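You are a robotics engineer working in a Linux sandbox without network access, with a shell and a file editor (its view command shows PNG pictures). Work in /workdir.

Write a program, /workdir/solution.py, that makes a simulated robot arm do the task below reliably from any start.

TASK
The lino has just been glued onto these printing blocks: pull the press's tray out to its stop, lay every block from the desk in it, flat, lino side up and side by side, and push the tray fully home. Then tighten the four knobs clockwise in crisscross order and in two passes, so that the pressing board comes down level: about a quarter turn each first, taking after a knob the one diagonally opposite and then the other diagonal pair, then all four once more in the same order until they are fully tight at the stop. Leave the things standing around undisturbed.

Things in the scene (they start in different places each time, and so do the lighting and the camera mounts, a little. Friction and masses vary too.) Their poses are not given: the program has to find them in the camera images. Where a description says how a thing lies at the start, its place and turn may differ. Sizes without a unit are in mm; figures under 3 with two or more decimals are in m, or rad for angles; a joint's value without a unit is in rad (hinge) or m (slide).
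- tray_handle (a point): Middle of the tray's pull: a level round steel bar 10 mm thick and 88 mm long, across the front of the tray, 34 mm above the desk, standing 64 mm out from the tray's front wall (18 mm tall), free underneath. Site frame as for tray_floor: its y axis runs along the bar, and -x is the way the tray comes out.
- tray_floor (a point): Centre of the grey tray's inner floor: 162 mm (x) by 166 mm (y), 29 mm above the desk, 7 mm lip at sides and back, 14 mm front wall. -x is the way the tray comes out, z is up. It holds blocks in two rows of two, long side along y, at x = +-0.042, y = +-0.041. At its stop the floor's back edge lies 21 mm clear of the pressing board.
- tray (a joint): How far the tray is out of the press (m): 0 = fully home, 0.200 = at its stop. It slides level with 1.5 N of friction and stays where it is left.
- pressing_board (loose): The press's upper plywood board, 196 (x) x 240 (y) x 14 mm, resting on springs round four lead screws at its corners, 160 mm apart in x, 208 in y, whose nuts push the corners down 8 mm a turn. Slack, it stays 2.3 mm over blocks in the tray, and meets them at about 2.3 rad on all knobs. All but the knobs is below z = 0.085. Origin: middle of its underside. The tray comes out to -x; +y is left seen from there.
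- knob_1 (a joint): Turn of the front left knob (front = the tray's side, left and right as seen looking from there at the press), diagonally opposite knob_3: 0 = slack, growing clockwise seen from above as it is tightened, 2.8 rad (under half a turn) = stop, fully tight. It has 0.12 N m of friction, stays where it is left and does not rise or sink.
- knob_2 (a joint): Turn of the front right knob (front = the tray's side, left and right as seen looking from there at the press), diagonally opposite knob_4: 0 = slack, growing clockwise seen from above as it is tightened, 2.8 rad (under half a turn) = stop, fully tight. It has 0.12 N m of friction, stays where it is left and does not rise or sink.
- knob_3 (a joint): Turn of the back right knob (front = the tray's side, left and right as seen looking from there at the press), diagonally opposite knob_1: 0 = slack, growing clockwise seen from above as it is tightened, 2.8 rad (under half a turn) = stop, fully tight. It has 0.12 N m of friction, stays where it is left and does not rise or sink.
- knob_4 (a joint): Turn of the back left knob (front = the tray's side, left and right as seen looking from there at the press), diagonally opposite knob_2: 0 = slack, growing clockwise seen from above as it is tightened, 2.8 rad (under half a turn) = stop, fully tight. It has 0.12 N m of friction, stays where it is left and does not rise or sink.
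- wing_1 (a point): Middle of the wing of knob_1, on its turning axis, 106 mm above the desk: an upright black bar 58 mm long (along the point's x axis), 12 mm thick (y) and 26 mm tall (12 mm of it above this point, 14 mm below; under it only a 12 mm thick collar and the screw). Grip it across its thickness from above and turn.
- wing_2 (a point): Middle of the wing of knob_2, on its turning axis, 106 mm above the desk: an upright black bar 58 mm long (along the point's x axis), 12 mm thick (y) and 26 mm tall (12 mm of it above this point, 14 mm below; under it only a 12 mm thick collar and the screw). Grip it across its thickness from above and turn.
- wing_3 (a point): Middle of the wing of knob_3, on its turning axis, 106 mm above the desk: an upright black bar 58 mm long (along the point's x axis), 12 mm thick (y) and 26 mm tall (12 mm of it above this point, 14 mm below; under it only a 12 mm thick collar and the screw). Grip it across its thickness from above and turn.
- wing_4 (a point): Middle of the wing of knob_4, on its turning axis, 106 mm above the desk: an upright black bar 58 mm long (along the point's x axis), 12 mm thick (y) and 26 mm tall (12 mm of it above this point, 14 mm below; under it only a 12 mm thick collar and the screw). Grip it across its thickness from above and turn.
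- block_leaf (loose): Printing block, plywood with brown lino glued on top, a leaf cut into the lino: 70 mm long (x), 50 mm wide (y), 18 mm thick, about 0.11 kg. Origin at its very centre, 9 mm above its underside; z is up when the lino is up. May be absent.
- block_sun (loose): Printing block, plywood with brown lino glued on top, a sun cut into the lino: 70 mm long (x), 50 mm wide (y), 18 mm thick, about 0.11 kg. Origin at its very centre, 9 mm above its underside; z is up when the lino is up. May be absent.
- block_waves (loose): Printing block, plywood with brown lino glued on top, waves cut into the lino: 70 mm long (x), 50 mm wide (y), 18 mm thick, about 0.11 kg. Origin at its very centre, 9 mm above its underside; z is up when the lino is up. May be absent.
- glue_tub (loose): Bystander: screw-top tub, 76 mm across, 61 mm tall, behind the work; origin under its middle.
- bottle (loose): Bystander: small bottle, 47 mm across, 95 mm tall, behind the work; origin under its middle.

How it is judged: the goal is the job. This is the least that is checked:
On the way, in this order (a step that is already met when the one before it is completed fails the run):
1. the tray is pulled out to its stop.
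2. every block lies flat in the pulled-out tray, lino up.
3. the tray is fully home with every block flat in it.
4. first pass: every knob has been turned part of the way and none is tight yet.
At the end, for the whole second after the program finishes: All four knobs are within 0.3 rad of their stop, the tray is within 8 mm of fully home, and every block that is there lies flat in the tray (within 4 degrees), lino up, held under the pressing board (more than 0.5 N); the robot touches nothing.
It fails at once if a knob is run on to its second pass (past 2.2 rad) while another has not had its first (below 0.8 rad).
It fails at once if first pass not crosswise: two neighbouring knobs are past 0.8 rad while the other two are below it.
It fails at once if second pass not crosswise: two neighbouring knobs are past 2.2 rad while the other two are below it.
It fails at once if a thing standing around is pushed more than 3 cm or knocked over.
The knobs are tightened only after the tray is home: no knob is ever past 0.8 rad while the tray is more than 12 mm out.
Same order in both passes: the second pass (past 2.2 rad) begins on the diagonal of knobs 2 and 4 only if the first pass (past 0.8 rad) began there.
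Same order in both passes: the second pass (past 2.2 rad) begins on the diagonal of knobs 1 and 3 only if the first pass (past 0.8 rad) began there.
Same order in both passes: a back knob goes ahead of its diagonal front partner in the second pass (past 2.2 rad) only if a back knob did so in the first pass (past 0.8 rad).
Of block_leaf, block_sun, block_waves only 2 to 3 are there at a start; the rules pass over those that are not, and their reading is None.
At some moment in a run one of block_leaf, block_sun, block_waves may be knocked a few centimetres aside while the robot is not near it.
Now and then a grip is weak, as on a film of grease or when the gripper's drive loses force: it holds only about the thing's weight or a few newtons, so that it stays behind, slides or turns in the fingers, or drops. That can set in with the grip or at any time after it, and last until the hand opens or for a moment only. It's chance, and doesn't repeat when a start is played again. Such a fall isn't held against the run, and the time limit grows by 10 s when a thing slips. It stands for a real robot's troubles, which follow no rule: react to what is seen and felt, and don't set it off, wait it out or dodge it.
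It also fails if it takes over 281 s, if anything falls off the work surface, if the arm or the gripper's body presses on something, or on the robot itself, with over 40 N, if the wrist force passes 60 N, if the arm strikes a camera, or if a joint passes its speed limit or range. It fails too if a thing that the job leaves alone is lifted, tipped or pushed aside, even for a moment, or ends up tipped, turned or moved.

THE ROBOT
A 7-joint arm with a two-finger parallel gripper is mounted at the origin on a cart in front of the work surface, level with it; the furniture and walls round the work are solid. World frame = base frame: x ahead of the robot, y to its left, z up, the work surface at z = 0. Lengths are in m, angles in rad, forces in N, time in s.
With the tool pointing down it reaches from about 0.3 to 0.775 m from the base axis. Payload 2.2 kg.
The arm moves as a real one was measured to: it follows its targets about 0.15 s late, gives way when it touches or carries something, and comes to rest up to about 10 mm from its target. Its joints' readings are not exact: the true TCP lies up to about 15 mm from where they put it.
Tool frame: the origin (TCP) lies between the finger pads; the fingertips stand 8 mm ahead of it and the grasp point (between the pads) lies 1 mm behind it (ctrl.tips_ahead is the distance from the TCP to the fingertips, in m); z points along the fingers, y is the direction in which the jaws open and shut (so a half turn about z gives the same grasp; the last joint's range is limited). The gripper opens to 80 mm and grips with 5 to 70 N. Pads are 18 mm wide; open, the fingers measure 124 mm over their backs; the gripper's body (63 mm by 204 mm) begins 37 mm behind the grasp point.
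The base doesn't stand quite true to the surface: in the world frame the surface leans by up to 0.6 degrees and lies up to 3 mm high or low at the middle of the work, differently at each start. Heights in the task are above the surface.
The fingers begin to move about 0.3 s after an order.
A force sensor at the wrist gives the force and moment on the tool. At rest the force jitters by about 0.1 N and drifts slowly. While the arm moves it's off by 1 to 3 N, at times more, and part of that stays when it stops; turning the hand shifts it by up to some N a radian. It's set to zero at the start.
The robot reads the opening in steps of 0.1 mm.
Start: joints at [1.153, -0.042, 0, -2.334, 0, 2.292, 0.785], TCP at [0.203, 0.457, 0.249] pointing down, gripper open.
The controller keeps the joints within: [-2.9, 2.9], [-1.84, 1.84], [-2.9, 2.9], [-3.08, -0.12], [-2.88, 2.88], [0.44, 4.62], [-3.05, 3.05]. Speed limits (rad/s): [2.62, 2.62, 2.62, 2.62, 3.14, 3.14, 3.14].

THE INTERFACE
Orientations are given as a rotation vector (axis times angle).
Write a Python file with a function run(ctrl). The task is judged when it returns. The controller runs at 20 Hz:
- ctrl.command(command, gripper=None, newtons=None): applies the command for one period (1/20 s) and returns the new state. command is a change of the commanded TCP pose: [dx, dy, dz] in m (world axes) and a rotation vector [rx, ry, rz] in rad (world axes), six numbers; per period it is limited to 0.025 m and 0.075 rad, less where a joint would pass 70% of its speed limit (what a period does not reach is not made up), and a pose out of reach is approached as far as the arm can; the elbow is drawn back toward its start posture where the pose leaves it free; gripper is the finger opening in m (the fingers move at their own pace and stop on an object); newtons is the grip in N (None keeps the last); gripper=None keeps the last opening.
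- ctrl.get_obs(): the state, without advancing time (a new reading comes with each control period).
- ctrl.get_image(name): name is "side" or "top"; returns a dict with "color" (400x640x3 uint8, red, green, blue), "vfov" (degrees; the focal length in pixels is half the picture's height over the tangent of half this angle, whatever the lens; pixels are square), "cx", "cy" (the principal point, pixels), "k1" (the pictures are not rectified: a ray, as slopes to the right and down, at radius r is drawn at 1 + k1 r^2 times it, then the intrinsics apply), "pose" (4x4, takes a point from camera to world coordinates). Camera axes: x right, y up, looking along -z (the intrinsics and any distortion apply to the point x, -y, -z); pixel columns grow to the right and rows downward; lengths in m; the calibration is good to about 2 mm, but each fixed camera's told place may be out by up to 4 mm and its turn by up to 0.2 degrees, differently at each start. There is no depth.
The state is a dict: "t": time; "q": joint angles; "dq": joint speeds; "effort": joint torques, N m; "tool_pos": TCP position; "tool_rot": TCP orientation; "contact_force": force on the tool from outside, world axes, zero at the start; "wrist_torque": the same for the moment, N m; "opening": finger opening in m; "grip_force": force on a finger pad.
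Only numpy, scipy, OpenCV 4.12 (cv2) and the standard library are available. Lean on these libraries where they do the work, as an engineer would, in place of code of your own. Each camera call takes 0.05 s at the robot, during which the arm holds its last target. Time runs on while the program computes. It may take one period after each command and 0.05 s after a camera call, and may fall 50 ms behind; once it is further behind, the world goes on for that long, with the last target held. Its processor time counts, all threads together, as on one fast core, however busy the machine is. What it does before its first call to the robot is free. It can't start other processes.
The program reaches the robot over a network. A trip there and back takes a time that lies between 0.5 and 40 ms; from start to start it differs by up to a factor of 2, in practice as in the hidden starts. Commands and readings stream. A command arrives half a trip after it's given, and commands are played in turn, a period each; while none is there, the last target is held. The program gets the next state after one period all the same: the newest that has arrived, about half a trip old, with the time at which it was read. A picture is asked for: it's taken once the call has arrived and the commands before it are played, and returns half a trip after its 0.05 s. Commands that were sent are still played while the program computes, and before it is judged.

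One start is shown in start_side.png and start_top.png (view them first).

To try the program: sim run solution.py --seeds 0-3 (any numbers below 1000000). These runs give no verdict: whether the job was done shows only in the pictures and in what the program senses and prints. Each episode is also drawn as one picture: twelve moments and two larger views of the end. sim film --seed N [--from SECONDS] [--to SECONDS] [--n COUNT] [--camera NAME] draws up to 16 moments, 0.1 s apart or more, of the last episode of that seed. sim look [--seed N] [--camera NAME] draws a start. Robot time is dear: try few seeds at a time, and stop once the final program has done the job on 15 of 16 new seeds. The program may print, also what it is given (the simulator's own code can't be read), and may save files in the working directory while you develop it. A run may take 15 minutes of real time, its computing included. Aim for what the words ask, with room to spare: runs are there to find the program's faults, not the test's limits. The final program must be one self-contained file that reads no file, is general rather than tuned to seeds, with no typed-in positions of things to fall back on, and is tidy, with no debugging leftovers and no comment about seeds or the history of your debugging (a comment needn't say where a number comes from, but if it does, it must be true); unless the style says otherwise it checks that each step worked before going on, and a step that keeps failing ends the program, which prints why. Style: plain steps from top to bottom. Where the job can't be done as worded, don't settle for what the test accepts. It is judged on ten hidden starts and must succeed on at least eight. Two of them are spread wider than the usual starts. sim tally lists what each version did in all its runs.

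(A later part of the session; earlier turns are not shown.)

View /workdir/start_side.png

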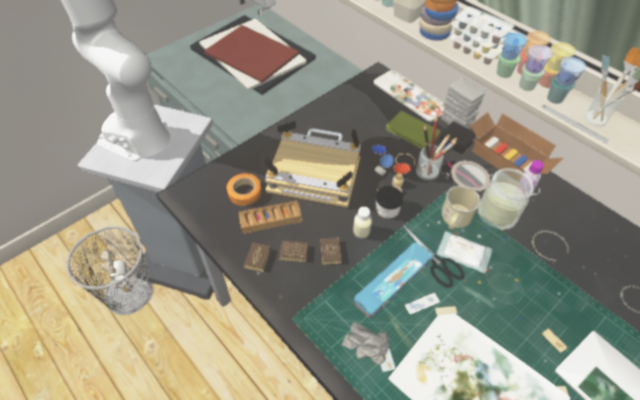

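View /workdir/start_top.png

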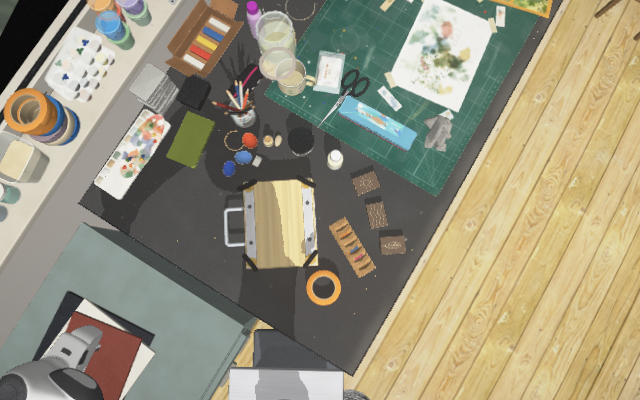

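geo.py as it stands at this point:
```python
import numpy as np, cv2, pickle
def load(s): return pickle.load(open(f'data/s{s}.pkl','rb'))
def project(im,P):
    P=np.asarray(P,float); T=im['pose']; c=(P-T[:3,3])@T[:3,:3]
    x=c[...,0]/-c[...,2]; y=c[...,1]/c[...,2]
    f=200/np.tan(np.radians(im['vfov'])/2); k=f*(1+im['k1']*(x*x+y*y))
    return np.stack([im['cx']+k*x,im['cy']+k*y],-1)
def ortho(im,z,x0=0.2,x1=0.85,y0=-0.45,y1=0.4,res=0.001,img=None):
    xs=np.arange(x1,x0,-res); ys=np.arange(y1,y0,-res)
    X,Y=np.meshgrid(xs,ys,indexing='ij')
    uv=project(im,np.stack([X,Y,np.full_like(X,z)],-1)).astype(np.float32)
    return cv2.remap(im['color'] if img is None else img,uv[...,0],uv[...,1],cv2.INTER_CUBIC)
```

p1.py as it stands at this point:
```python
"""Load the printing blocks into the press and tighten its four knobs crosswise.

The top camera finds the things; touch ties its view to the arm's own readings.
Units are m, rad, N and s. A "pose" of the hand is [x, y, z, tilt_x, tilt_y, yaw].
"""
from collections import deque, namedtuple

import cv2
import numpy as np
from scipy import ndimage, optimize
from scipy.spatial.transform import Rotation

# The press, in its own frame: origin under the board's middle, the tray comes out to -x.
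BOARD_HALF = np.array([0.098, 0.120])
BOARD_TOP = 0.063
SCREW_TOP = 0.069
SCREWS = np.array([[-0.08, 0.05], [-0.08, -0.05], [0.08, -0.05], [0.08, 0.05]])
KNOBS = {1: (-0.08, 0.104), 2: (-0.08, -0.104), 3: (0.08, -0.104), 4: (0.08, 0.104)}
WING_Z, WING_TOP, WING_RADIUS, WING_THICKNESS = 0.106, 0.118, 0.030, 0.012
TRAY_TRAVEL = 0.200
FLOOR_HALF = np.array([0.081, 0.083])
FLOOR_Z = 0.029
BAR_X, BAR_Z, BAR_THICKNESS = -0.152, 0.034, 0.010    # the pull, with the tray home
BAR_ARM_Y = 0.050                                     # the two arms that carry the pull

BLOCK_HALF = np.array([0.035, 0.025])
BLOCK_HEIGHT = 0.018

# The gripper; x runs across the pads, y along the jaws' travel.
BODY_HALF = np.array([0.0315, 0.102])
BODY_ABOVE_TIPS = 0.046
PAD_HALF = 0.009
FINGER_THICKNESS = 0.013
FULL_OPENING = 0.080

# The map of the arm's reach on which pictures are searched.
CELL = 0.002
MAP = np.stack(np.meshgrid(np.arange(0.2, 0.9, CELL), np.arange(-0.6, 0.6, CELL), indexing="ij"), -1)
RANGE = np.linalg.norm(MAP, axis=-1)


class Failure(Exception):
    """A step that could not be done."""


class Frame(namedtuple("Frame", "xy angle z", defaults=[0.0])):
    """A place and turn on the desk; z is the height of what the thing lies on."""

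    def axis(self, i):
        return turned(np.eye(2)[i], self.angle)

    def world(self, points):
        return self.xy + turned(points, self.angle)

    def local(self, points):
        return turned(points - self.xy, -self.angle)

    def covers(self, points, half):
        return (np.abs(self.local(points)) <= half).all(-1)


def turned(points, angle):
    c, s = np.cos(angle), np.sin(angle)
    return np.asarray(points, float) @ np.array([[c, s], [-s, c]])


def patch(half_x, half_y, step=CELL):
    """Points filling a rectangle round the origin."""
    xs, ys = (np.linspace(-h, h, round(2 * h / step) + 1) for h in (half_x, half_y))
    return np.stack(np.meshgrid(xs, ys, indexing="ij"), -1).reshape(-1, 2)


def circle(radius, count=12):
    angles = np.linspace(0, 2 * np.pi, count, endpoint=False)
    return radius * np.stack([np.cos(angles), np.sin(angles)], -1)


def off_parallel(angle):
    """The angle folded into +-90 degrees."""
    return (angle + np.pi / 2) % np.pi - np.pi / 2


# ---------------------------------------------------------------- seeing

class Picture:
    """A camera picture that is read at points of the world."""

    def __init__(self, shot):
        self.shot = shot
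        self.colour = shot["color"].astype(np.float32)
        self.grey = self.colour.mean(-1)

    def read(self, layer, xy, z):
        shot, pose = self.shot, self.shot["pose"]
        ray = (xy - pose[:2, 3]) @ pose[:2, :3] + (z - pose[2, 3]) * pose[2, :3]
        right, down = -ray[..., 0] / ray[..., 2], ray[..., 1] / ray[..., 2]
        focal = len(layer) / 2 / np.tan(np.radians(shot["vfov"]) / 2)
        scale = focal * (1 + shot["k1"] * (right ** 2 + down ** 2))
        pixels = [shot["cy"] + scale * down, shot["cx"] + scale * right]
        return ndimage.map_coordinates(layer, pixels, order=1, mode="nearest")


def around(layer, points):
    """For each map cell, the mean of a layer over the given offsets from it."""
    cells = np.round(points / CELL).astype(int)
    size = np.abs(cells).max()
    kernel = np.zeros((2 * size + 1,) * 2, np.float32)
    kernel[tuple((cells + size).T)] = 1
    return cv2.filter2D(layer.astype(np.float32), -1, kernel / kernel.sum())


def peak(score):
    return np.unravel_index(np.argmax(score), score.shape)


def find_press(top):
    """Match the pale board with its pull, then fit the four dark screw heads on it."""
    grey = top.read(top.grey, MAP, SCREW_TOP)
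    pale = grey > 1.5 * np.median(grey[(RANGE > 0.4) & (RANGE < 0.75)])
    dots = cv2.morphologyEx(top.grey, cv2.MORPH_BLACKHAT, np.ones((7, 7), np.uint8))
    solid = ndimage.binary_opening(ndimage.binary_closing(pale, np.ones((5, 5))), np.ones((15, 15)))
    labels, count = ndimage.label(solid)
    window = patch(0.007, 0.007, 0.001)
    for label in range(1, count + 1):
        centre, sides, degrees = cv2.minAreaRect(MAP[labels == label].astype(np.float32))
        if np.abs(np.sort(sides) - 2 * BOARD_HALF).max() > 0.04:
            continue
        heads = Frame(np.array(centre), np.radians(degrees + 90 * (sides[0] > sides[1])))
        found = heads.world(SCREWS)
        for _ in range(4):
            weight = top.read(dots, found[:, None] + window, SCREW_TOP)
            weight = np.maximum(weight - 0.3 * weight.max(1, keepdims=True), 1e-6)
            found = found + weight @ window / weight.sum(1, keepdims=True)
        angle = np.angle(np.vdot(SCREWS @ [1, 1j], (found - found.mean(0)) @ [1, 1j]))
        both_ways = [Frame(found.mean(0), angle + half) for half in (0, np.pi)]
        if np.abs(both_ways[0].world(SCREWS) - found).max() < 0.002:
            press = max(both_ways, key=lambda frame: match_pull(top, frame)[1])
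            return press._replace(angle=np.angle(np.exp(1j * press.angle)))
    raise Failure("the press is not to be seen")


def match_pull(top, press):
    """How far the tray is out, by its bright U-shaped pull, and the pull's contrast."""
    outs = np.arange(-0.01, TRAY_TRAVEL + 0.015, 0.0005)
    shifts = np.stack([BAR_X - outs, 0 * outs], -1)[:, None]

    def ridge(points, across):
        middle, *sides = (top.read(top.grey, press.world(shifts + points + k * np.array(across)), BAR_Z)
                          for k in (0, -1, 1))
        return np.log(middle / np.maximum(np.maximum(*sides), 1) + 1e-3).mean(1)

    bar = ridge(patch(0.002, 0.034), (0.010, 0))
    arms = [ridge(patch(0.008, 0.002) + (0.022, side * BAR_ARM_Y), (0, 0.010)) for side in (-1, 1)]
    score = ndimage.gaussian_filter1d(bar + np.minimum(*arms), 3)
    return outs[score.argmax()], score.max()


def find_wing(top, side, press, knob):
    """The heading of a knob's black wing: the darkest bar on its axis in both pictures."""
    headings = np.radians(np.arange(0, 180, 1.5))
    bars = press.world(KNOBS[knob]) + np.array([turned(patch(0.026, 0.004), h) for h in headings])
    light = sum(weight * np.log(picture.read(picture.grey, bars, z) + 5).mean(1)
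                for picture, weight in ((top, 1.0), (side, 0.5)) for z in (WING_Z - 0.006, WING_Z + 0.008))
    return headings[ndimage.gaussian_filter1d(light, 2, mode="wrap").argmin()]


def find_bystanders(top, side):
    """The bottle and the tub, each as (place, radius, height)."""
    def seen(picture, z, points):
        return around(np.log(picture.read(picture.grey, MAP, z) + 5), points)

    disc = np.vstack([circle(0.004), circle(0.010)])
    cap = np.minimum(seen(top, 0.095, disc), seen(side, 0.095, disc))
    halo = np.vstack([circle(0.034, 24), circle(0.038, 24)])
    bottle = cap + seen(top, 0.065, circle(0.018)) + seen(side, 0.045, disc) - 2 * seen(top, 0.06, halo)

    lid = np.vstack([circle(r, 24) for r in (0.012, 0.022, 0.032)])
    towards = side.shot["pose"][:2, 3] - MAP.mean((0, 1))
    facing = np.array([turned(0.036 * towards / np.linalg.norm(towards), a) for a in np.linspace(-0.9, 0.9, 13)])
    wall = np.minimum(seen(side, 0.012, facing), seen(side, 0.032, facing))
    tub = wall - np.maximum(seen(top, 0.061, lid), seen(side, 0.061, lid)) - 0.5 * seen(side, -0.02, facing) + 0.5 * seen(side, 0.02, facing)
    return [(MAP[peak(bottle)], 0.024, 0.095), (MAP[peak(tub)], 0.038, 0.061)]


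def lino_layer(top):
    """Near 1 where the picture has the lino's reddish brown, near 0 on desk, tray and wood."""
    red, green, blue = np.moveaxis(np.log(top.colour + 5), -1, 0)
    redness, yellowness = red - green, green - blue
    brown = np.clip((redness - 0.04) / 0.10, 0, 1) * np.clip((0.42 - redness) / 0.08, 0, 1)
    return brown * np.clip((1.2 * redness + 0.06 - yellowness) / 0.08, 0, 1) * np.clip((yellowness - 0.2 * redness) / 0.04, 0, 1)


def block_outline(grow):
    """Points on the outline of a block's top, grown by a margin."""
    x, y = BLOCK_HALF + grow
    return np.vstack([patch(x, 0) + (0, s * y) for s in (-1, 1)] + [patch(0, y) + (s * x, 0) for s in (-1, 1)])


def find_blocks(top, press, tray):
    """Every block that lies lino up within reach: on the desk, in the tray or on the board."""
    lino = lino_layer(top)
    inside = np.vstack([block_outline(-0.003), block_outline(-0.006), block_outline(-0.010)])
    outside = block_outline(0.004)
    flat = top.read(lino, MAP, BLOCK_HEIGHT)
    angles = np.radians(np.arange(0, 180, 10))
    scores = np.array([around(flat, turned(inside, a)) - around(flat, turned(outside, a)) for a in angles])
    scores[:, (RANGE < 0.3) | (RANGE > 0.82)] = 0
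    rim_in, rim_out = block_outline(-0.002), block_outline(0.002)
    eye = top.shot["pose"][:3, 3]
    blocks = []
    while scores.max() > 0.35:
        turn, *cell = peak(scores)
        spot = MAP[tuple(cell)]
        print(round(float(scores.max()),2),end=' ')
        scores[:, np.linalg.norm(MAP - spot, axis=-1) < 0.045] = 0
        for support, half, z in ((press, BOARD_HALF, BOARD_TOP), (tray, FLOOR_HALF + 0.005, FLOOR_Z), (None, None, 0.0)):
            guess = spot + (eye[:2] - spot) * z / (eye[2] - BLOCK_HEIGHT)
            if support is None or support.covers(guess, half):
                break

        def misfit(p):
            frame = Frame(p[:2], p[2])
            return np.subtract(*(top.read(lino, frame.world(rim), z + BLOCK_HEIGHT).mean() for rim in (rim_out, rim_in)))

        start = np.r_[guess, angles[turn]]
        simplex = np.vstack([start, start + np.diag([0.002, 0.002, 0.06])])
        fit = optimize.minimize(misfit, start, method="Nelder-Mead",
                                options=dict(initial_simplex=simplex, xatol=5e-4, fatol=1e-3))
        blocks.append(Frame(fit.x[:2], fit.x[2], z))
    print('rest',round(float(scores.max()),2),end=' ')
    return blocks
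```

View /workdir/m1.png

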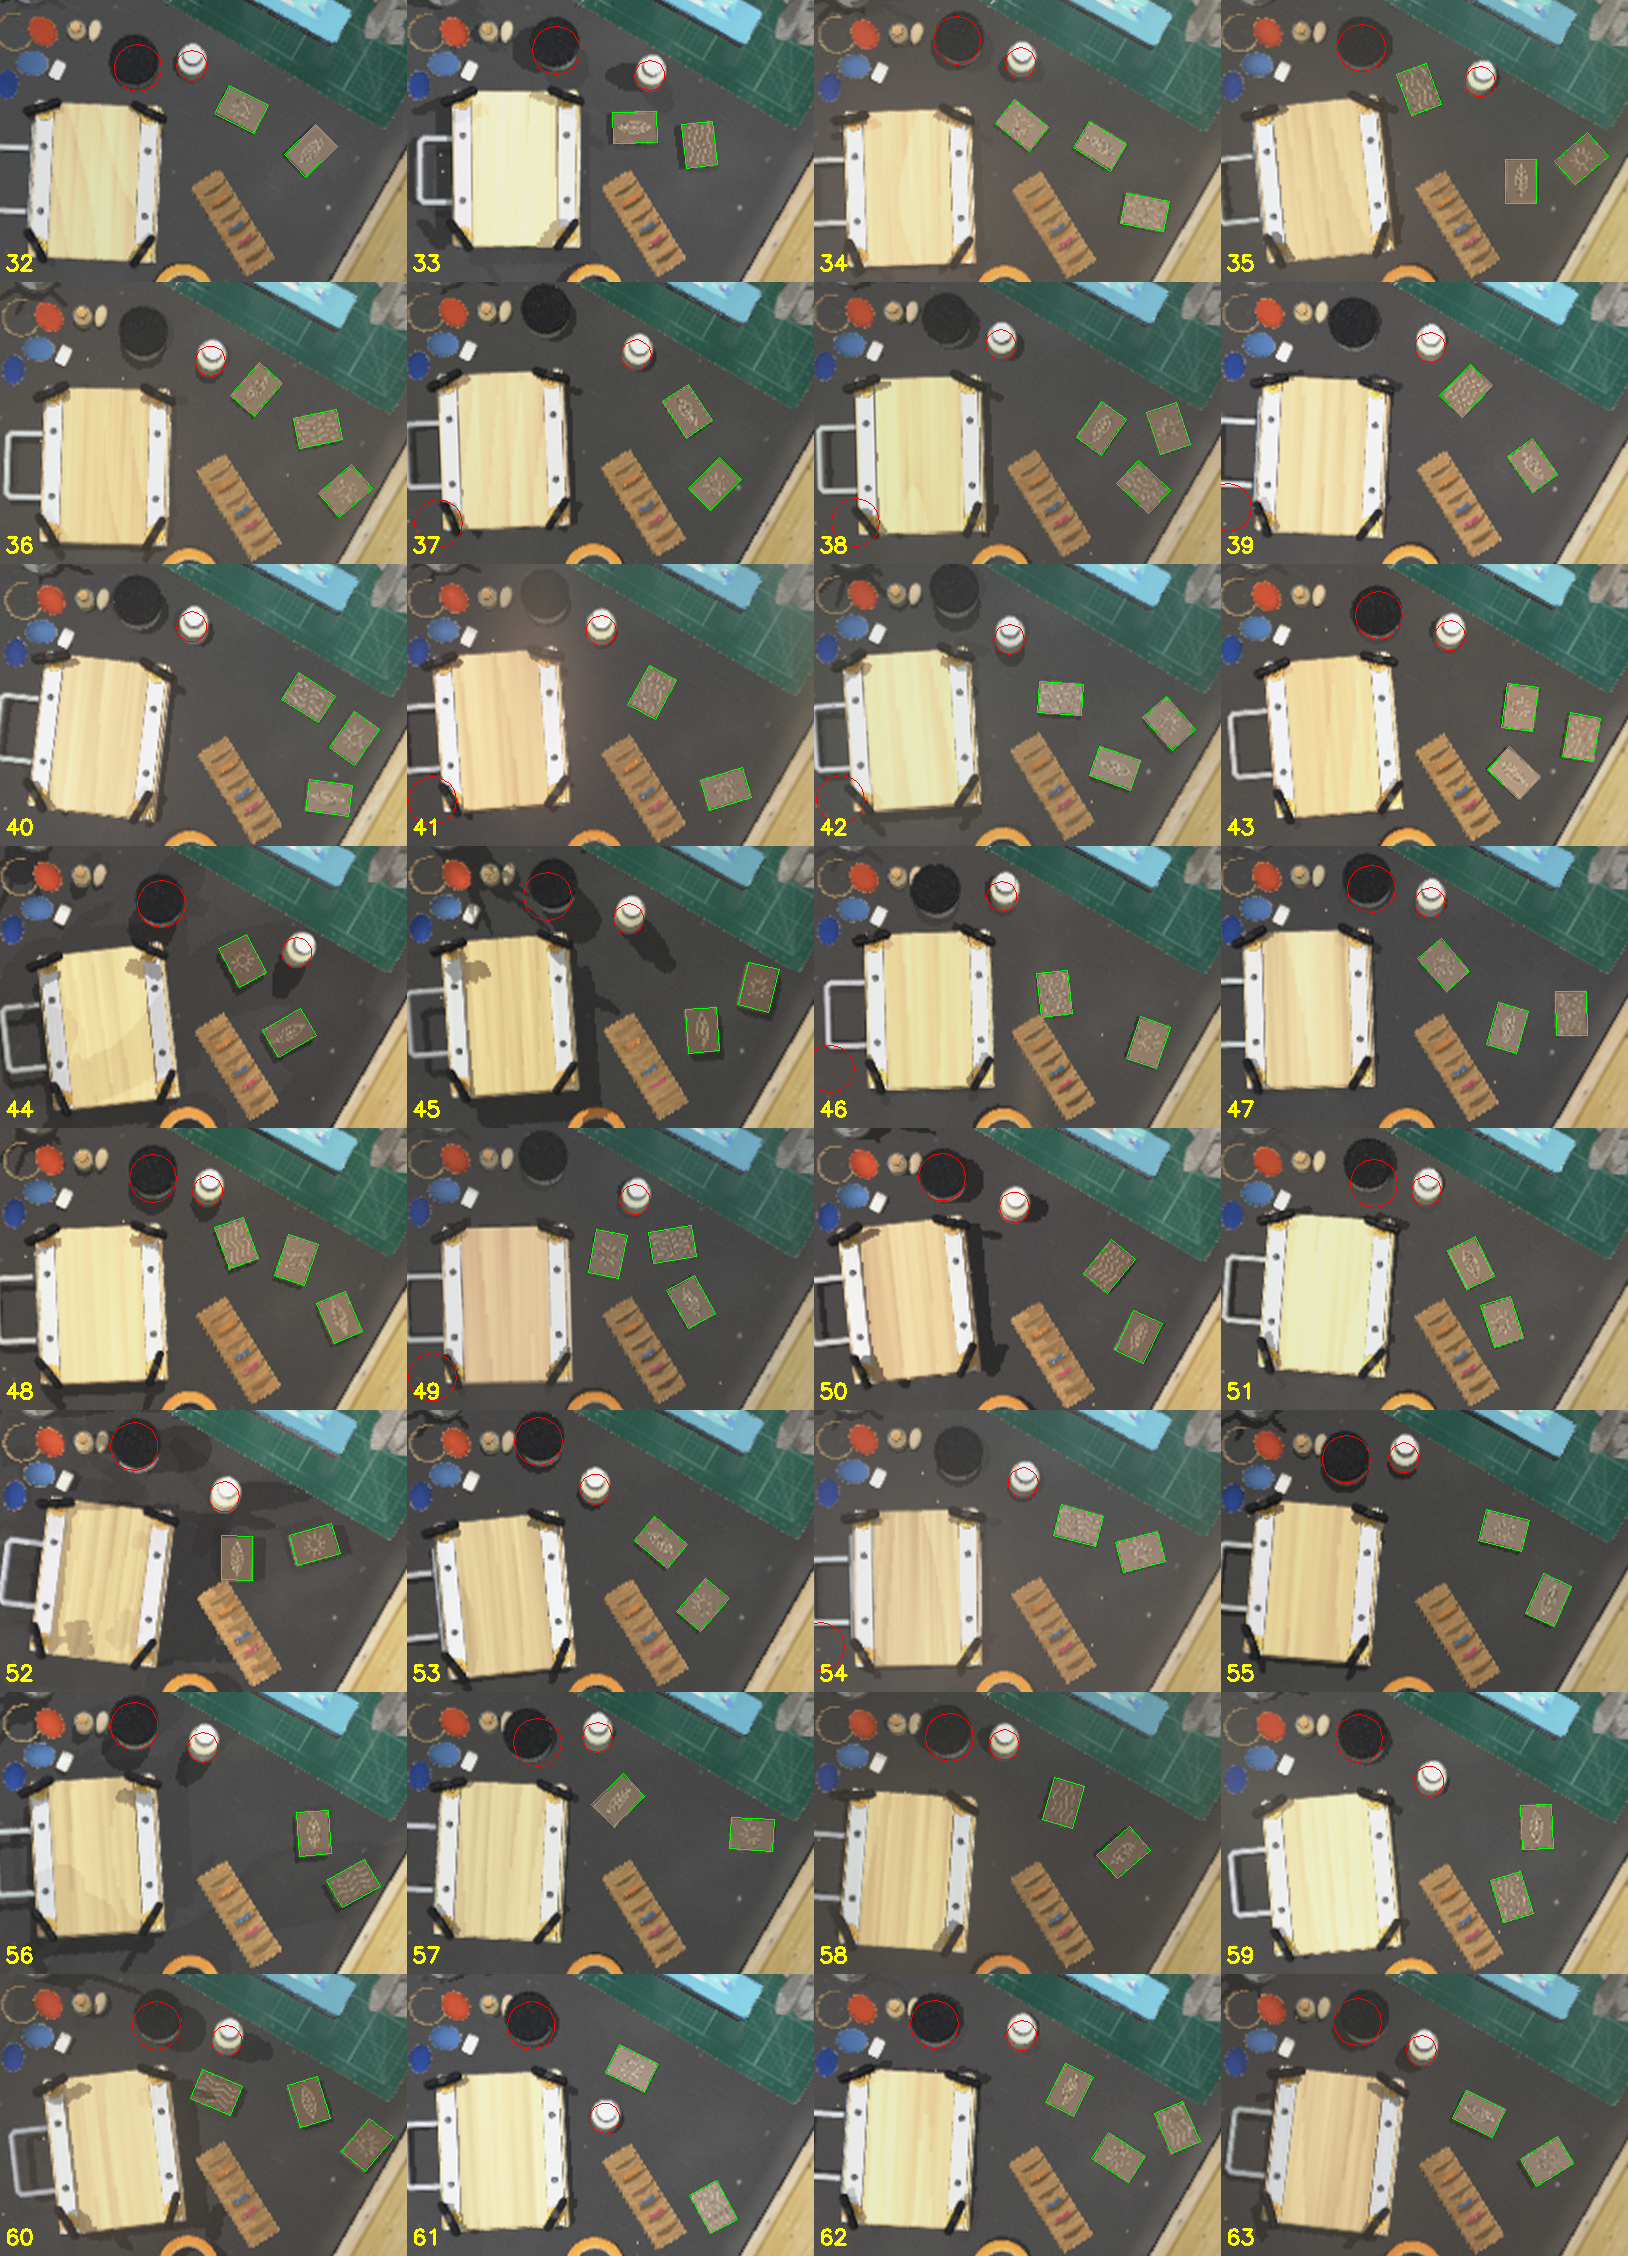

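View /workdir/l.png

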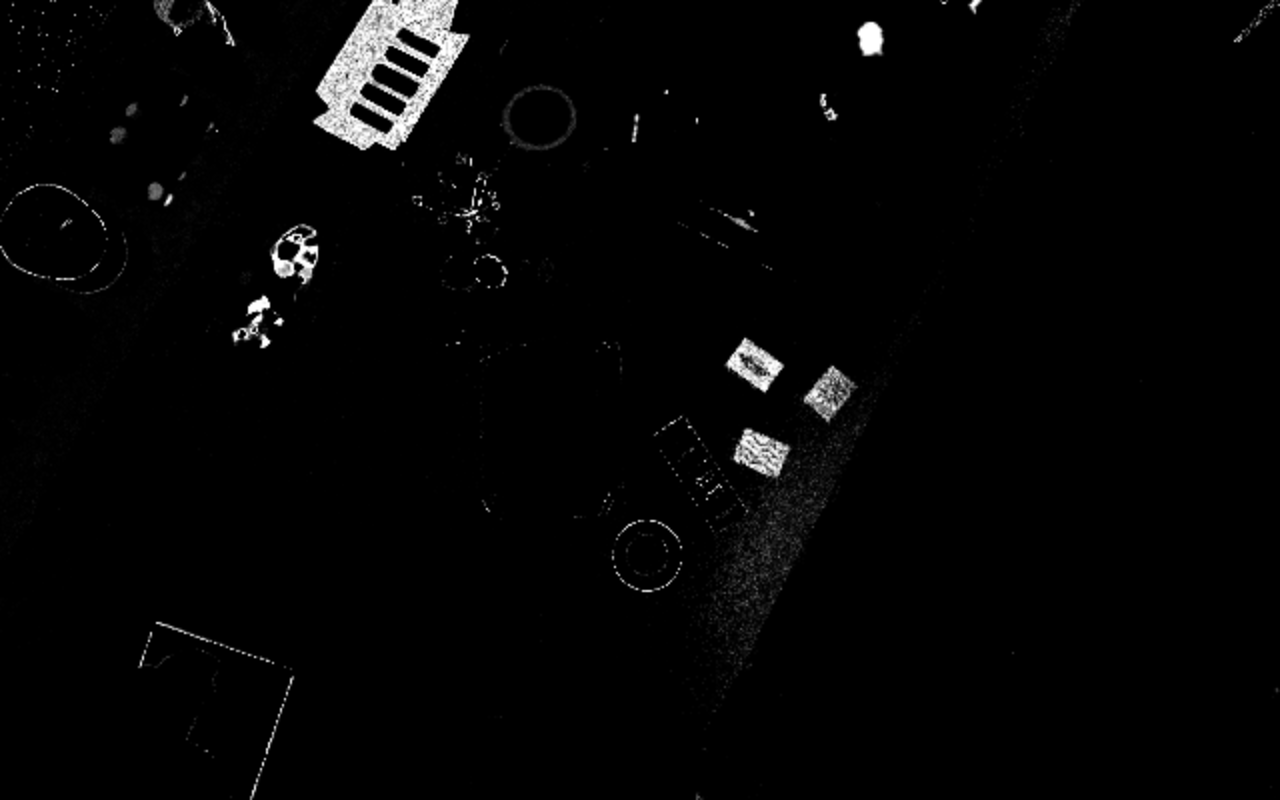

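```bash
cd /workdir; cat > t3.py <<'E'
from p1 import *
import geo,io,contextlib
np.set_printoptions(suppress=True,precision=2)
for s in (0,2,6,12,13,15,20,28,31,35,41,42,44,54,58,61):
    d=geo.load(s); top=Picture(d['top'][0]); press=find_press(top)
    with contextlib.redirect_stdout(io.StringIO()): bl=find_blocks(top,press,press)
    L=np.log(top.colour+5); r=L[...,0]-L[...,1]; y=L[...,1]-L[...,2]
    f=lambda P,z:np.array([np.median(top.read(l,P,z)) for l in (r,y,top.grey)])
    print(s,'lino',f(bl[-1].world(block_outline(-.005)),.018),'ring',f(bl[-1].world(block_outline(.012)),.018),'med',f(MAP[(RANGE>.4)&(RANGE<.75)],0),'strap',f(press.world(patch(.005,.03)+[.08,0]),.068),'board',f(press.world(patch(.04,.08)),.063),'rack',f(patch(.015,.015)+[.50,-.165],.03))
E
python3 t3.py
```

```text
0 lino [  0.14   0.16 115.56] ring [ 0.02  0.03 77.42] med [  0.02   0.05 113.17] strap [  0.     0.   244.67] board [  0.07   0.26 211.28] rack [  0.23   0.38 138.04]
2 lino [  0.16   0.19 107.2 ] ring [ 0.02  0.04 76.68] med [  0.02   0.05 103.43] strap [ -0.     0.   233.18] board [  0.06   0.26 216.2 ] rack [  0.24   0.4  138.53]
6 lino [  0.12   0.12 137.2 ] ring [ 0.02  0.02 80.48] med [ 0.03  0.04 97.18] strap [  0.01   0.   221.76] board [  0.09   0.25 193.85] rack [  0.23   0.35 121.25]
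12 lino [  0.11   0.13 149.49] ring [ 0.01  0.02 80.35] med [  0.02   0.04 114.47] strap [  0.     0.   240.67] board [  0.06   0.28 210.81] rack [  0.23   0.38 131.42]
13 lino [  0.11   0.14 137.4 ] ring [ 0.01  0.04 80.64] med [  0.03   0.05 117.16] strap [ -0.01   0.   245.  ] board [  0.11   0.24 200.36] rack [  0.22   0.36 130.45]
15 lino [  0.12   0.14 160.86] ring [ 0.02  0.04 91.76] med [  0.03   0.06 111.29] strap [  0.     0.   237.67] board [  0.04   0.25 214.39] rack [  0.22   0.36 137.37]
20 lino [ 0.13  0.17 94.94] ring [ 0.03  0.09 77.42] med [ 0.02  0.05 92.47] strap [ -0.01   0.02 213.39] board [  0.12   0.29 182.12] rack [  0.22   0.37 105.71]
28 lino [  0.12   0.12 142.05] ring [ 0.01  0.   80.36] med [  0.01   0.03 112.85] strap [  0.   0. 241.] board [  0.04   0.23 219.14] rack [  0.22   0.37 132.83]
31 lino [  0.11   0.14 164.14] ring [ 0.01  0.04 79.42] med [  0.01   0.04 116.23] strap [ -0.01  -0.   241.78] board [  0.06   0.25 213.08] rack [  0.22   0.39 127.96]
35 lino [  0.14   0.18 108.12] ring [ 0.02  0.07 81.65] med [  0.04   0.06 101.85] strap [ -0.01  -0.   238.44] board [  0.1    0.27 200.21] rack [  0.22   0.37 135.41]
41 lino [  0.14   0.14 125.41] ring [ 0.04  0.02 77.77] med [  0.05   0.05 101.21] strap [  0.01  -0.   241.17] board [  0.11   0.26 204.38] rack [  0.24   0.36 128.3 ]
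42 lino [  0.11   0.12 144.44] ring [ 0.01  0.02 81.61] med [  0.02   0.04 109.69] strap [ -0.     0.   232.67] board [  0.01   0.23 214.55] rack [  0.22   0.36 130.82]
44 lino [ 0.17  0.17 96.78] ring [ 0.03  0.02 66.87] med [ 0.04  0.05 97.36] strap [  0.01   0.   211.55] board [  0.08   0.31 206.44] rack [  0.25   0.39 124.06]
54 lino [  0.12   0.12 140.98] ring [ 0.02  0.02 84.18] med [  0.04   0.04 107.39] strap [  0.    -0.   234.63] board [  0.1    0.25 197.86] rack [  0.23   0.34 134.4 ]
58 lino [ 0.14  0.16 95.17] ring [ 0.01  0.03 69.58] med [ 0.04  0.06 88.82] strap [ -0.02   0.   217.43] board [  0.1    0.3  191.83] rack [  0.22   0.36 114.46]
61 lino [  0.11   0.11 154.68] ring [ 0.   -0.   82.98] med [  0.     0.01 107.47] strap [ -0.    -0.   242.35] board [  0.04   0.21 220.68] rack [  0.22   0.36 142.99]
```

```bash
cd /workdir; python3 - <<'E'
s=open('p1.py').read()
a=s.index('def find_bystanders'); b=s.index('def block_outline')
s=s[:a]+'''def find_bystanders(top, side, press):
    """The white-capped bottle and the black-lidded pale tub, each as (place, radius, height)."""
    def light(picture, z, points):
        return around(np.log(picture.read(picture.grey, MAP, z) + 5), points)

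    disc = np.vstack([circle(0.004), circle(0.010)])
    cap = np.minimum(light(top, 0.095, disc), light(side, 0.095, disc))
    body = light(top, 0.065, circle(0.018)) + light(side, 0.045, disc)
    bottle = cap + body - 2 * light(top, 0.06, circle(0.036, 48))

    to_side = side.shot["pose"][:2, 3] - press.xy
    facing = np.array([turned(0.036 * to_side / np.linalg.norm(to_side), a) for a in np.linspace(-0.9, 0.9, 13)])
    disc = np.vstack([circle(radius, 24) for radius in (0.012, 0.022, 0.032)])
    lid = np.maximum(light(top, 0.061, disc), light(side, 0.061, disc))
    wall = np.minimum(light(side, 0.012, facing), light(side, 0.032, facing))
    tub = 2 * wall - 1.5 * lid - 0.5 * light(side, -0.02, facing)

    ruled_out = press.covers(MAP, BOARD_HALF + 0.02) | (RANGE < np.linalg.norm(press.xy) - BOARD_HALF.max())
    bottle_xy = MAP[peak(np.where(ruled_out, -np.inf, bottle))]
    ruled_out |= (np.linalg.norm(MAP - bottle_xy, axis=-1) < 0.06) | press.covers(MAP, BOARD_HALF + (0.1, 0.02))
    return [(bottle_xy, 0.025, 0.095), (MAP[peak(np.where(ruled_out, -np.inf, tub))], 0.042, 0.061)]


def lino_layer(top, press):
    """Near 1 where the picture has the lino's reddish brown, near 0 on desk, tray and wood."""
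    logs = np.moveaxis(np.log(cv2.GaussianBlur(top.colour, (0, 0), 0.6) + 5), -1, 0)
    straps = press.world(np.vstack([patch(0.004, 0.035) + (x, 0) for x in (-0.08, 0.08)]))
    red, green, blue = (layer - np.median(top.read(layer, straps, SCREW_TOP)) for layer in logs)
    redness, yellowness = red - green, green - blue
    ramps = ((redness - 0.05) / 0.05, (0.35 - redness) / 0.05,
             (redness + 0.11 - yellowness) / 0.05, (yellowness - 0.2 * redness) / 0.04)
    return np.clip(ramps, 0, 1).prod(0)


'''+s[b:]
s=s.replace("lino = lino_layer(top)\n","lino = lino_layer(top, press)\n    tint = top.colour @ np.float32([1, -1.6, 0.6])    # positive on lino only, and linear across an edge\n")
s=s.replace("top.read(lino, frame.world(rim)","top.read(tint, frame.world(rim)").replace('fatol=1e-3','fatol=0.02').replace('> 0.35:','> 0.42:')
s+='''

def height_map(top, press, tray, wings, bystanders, blocks):
    """How tall things stand on the map. Whatever is not plain desk counts as low clutter."""
    colour = np.stack([top.read(top.colour[..., i], MAP, 0.02) for i in range(3)], -1)
    plain = (np.ptp(colour, axis=-1) < 0.22 * colour.max(-1) + 3) & (colour.mean(-1) < 125)
    heights = np.where(ndimage.binary_opening(~plain, np.ones((3, 3))), 0.03, 0.0)
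    heights[tray.covers(MAP, FLOOR_HALF + 0.012)] = FLOOR_Z + 0.007
    heights[Frame(tray.world((-FLOOR_HALF[0] - 0.004, 0)), tray.angle).covers(MAP, (0.004, 0.09))] = FLOOR_Z + 0.014
    heights[press.covers(MAP, BOARD_HALF + 0.003)] = SCREW_TOP
    for block in blocks:
        heights[block.covers(MAP, BLOCK_HALF + 0.008) & (heights == 0.03)] = 0
    for block in blocks:
        heights[block.covers(MAP, BLOCK_HALF)] = block.z + BLOCK_HEIGHT
    for knob, heading in wings.items():
        axis = press.world(KNOBS[knob])
        heights[np.linalg.norm(MAP - axis, axis=-1) < 0.016] = 0.085
        heights[Frame(axis, heading).covers(MAP, (WING_RADIUS, 0.008))] = WING_TOP
    for place, radius, height in bystanders:
        heights[np.linalg.norm(MAP - place, axis=-1) < radius] = height
    return heights


def gap(frame, half, points):
    """The distance from a rectangle to the nearest of the points; negative if one is inside."""
    beyond = np.abs(frame.local(points)) - half
    return np.min(np.linalg.norm(np.maximum(beyond, 0), axis=1) + np.minimum(beyond.max(1), 0), initial=1.0)
'''
open('p1.py','w').write(s)
E
cat > t4.py <<'E'
from p1 import *
import geo
np.set_printoptions(suppress=True,precision=3)
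for s in range(64):
    d=geo.load(s); top=Picture(d['top'][0]); side=Picture(d['side'][0])
    press=find_press(top); out,c=match_pull(top,press); tray=Frame(press.world((-out,0)),press.angle)
    w={k:find_wing(top,side,press,k) for k in KNOBS}; by=find_bystanders(top,side,press)
    bl=find_blocks(top,press,tray); H=height_map(top,press,tray,w,by,bl); o=[]
    for b in bl:
        near=(np.linalg.norm(MAP-b.xy,axis=-1)<.16)&~b.covers(MAP,BLOCK_HALF+.001); r=[]
        for ax,op,sh in ((0,.072,.016),(1,.08,.008)):
            best=[]
            for t in (0,-sh,sh):
                f=Frame(b.xy+t*b.axis(ax),b.angle+ax*np.pi/2)
                best.append((gap(f,BODY_HALF,MAP[near&(H>.046)]),gap(f,(PAD_HALF,op/2+FINGER_THICKNESS),MAP[near&(H>.005)])))
            r.append('%d/%d>%d'%(best[0][0]*1e3,best[0][1]*1e3,max(min(x) for x in best)*1e3))
        o.append(' '.join(r).replace('1000','-'))
    print('|',s,by[1][0],' || '.join(o))
E
python3 t4.py
```

```text
0.95 0.95 0.88 rest 0.22 | 0 [ 0.776 -0.02 ] -/12>15 -/43>43 || -/26>29 -/19>22 || 65/13>15 0/26>5
0.86 0.85 0.82 rest 0.3 | 1 [ 0.796 -0.006] 3/6>3 -26/19>-24 || -/40>44 -/25>28 || -/37>47 -/23>26
0.89 0.86 0.83 rest 0.22 | 2 [ 0.78  -0.046] 42/24>27 73/13>15 || -16/5>0 13/30>13 || 57/4>7 -12/33>-10
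0.94 0.93 0.93 rest 0.26 | 3 [0.77  0.002] -20/26>-4 -19/17>-12 || -/11>18 -/33>41 || -/1>1 -/18>25
0.94 0.88 rest 0.2 | 4 [ 0.772 -0.018] -/22>28 -/12>16 || 18/42>31 49/39>45
0.82 0.76 0.71 rest 0.24 | 5 [ 0.736 -0.062] -/24>25 -/26>30 || -/0>4 -/17>17 || -28/10>-14 4/46>5
0.94 0.92 rest 0.23 | 6 [ 0.778 -0.002] -31/9>-31 26/49>26 || 82/51>59 39/64>45
0.95 0.95 0.89 rest 0.23 | 7 [0.626 0.534] -/48>48 -/32>35 || 10/40>21 3/38>11 || -/18>18 -/35>38
0.68 0.66 0.65 rest 0.24 | 8 [ 0.806 -0.026] 1/1>5 -23/23>-22 || -/16>29 -/45>52 || -/8>21 -/43>43
0.91 0.9 0.85 rest 0.21 | 9 [ 0.768 -0.032] -/36>39 -/2>3 || -/17>22 -/35>36 || -15/29>0 -20/26>-17
0.88 0.83 0.83 rest 0.29 | 10 [0.776 0.012] 27/31>27 70/40>40 || -/25>25 -/19>19 || -/5>10 -/36>37
0.94 0.91 0.87 rest 0.23 | 11 [ 0.796 -0.02 ] -31/12>-21 28/36>33 || -/61>70 -/17>17 || -/13>20 -/32>36
0.96 0.94 0.92 rest 0.21 | 12 [ 0.768 -0.022] 16/-3>11 -8/24>-4 || -/26>32 -/26>33 || 53/20>20 39/18>24
0.95 0.94 0.91 rest 0.29 | 13 [ 0.752 -0.042] 29/34>38 -31/8>-28 || -/-3>2 -/29>29 || -/35>35 -/6>9
0.87 0.86 0.78 rest 0.27 | 14 [ 0.77  -0.034] 52/25>26 53/16>18 || -/16>23 -/32>33 || -/17>24 -/23>27
0.94 0.9 rest 0.21 | 15 [ 0.798 -0.018] 116/39>40 46/55>46 || -/4>9 -/0>7
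0.94 0.93 0.92 rest 0.21 | 16 [ 0.79  -0.002] -/47>47 -/30>30 || 25/38>39 -8/39>-8 || -/11>18 -/25>25
0.64 0.44 rest 0.34 | 17 [ 0.75  -0.034] -/58>58 -/20>22 || -/-1>0 -/28>32
0.92 0.89 0.79 rest 0.26 | 18 [0.784 0.006] -9/20>2 47/24>24 || -29/17>-18 32/48>32 || 47/31>31 49/16>16
0.93 0.93 rest 0.24 | 19 [0.78  0.004] 35/30>38 -10/21>-2 || -/19>25 -/35>35
0.87 0.8 0.8 rest 0.32 | 20 [ 0.794 -0.034] 102/20>23 32/34>32 || -/19>22 -/4>10 || -/17>26 -/27>33
0.96 0.95 0.92 rest 0.22 | 21 [ 0.78  -0.022] -20/29>-11 43/18>20 || -/4>6 -/32>33 || -/25>26 -/-2>-2
0.87 0.82 rest 0.27 | 22 [0.79 0.  ] -/18>19 -/33>37 || -/23>27 -/51>59
0.93 0.9 rest 0.22 | 23 [ 0.778 -0.026] -/48>59 -/35>35 || -/23>29 -/35>36
0.94 0.92 0.92 rest 0.24 | 24 [ 0.78  -0.012] 40/37>37 50/37>43 || -/34>35 -/30>30 || -/2>8 -/23>23
0.88 0.82 rest 0.35 | 25 [ 0.772 -0.008] 0/50>4 60/18>19 || -/54>59 -/48>53
0.98 0.96 rest 0.32 | 26 [ 0.794 -0.032] 3/58>16 62/39>41 || -/41>41 -/14>14
0.94 0.91 0.89 rest 0.21 | 27 [ 0.798 -0.022] 0/7>0 33/10>11 || -/36>36 -/22>22 || -/19>20 -/-3>-2
0.97 0.94 0.94 rest 0.22 | 28 [ 0.716 -0.152] 19/11>11 -16/18>-10 || 48/8>8 78/4>9 || -/35>45 -/22>24
0.91 0.88 rest 0.21 | 29 [ 0.742 -0.026] 25/37>25 -6/45>-3 || -/26>34 -/42>49
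0.92 0.9 0.88 rest 0.21 | 30 [ 0.756 -0.04 ] -/14>19 -/15>15 || 24/21>21 94/17>18 || -/6>11 -/7>12
0.95 0.91 0.87 rest 0.22 | 31 [ 0.774 -0.01 ] -/10>19 -/20>27 || -1/20>5 35/38>35 || -/25>32 -/40>40
0.95 0.94 rest 0.21 | 32 [ 0.74  -0.022] 48/37>37 -16/30>-14 || -/44>49 -/34>36
0.96 0.94 rest 0.24 | 33 [ 0.77  -0.038] 63/20>28 13/50>20 || -27/13>-13 -14/23>-14
0.83 0.78 0.64 rest 0.31 | 34 [ 0.758 -0.042] 124/53>53 54/35>38 || -7/37>1 -4/35>-4 || -/42>42 -/12>15
0.9 0.9 0.89 rest 0.35 | 35 [ 0.774 -0.024] -/13>18 -/8>13 || -31/16>-26 -9/26>-1 || 103/20>30 42/47>42
0.91 0.86 0.72 rest 0.33 | 36 [ 0.766 -0.024] -31/12>-23 29/19>20 || -/31>36 -/36>42 || -/0>4 -/20>28
0.89 0.89 rest 0.2 | 37 [ 0.796 -0.026] -/37>45 -/31>34 || 66/40>47 -3/37>-3
0.93 0.93 0.9 rest 0.22 | 38 [ 0.766 -0.018] -/29>29 -/37>45 || -/11>16 -/10>15 || -/11>24 -/12>13
0.89 0.88 rest 0.24 | 39 [ 0.774 -0.008] -/54>55 -/60>62 || -31/16>-25 30/34>35
0.92 0.92 0.89 rest 0.37 | 40 [ 0.77  -0.018] -/19>26 -/0>4 || -/17>18 -/19>19 || -/13>13 -/24>27
0.92 0.85 rest 0.37 | 41 [ 0.792 -0.022] 0/54>11 60/26>26 || -/27>38 -/25>31
0.92 0.92 0.87 rest 0.21 | 42 [ 0.802 -0.016] -/28>33 -/32>38 || -/20>26 -/17>20 || 32/21>33 32/48>32
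0.74 0.68 0.57 rest 0.22 | 43 [ 0.768 -0.052] -/10>14 -/34>34 || 49/30>32 70/13>16 || -/1>6 -/23>30
0.93 0.92 rest 0.22 | 44 [ 0.758 -0.058] 17/53>33 50/18>18 || -25/14>-10 14/49>18
0.84 0.82 rest 0.23 | 45 [ 0.77  -0.024] -/29>29 -/46>46 || -/30>30 -/0>0
0.9 0.88 rest 0.26 | 46 [0.768 0.   ] -/18>22 -/50>57 || -4/23>-2 46/5>12
0.95 0.95 0.89 rest 0.25 | 47 [ 0.78  -0.042] 15/47>26 -3/32>4 || -/28>28 -/29>35 || -/18>18 -/30>37
0.77 0.73 0.66 rest 0.23 | 48 [ 0.766 -0.046] 48/12>22 113/25>26 || 4/30>15 -28/17>-24 || -/30>43 -/21>23
0.96 0.96 0.96 rest 0.36 | 49 [0.666 0.554] -8/11>6 24/21>24 || -31/5>-31 -22/19>-19 || -/27>27 -/19>21
0.89 0.84 rest 0.33 | 50 [ 0.772 -0.004] 51/34>45 121/27>28 || -/27>29 -/53>55
0.87 0.86 rest 0.2 | 51 [ 0.762 -0.044] -/8>13 -/18>19 || 20/30>20 9/16>9
0.87 0.85 rest 0.19 | 52 [ 0.792 -0.014] 0/34>3 -22/-2>-18 || 63/26>38 59/23>28
0.95 0.92 rest 0.27 | 53 [ 0.8  -0.01] -/32>33 -/19>22 || 60/25>28 9/38>9
0.93 0.89 rest 0.33 | 54 [ 0.77  -0.026] 47/35>35 -10/14>-5 || -/31>31 -/25>32
0.9 0.88 rest 0.2 | 55 [ 0.77  -0.002] -/35>37 -/63>63 || -/17>21 -/43>45
0.91 0.84 rest 0.21 | 56 [ 0.794 -0.014] -/2>10 -/16>22 || -/43>43 -/24>29
0.94 0.94 rest 0.22 | 57 [ 0.772 -0.006] -7/35>-4 -8/32>-4 || -/5>12 -/21>29
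0.92 0.87 rest 0.35 | 58 [ 0.778 -0.016] 9/52>20 60/32>34 || -/44>52 -/54>56
0.95 0.89 rest 0.19 | 59 [ 0.776 -0.02 ] -/8>13 -/34>34 || -/30>44 -/15>19
0.9 0.86 0.84 rest 0.29 | 60 [ 0.768 -0.05 ] 75/22>33 47/21>28 || -31/9>-23 -24/10>-22 || -/-7>-3 -/24>24
0.93 0.93 rest 0.21 | 61 [0.772 0.004] -/8>9 -/26>30 || -31/12>-27 24/52>32
0.92 0.92 0.89 rest 0.22 | 62 [0.77  0.008] -/34>43 -/44>47 || -7/43>3 52/29>30 || -/11>15 -/11>17
0.82 0.8 rest 0.27 | 63 [ 0.776 -0.018] 58/22>30 6/47>6 || -/47>47 -/60>63
```

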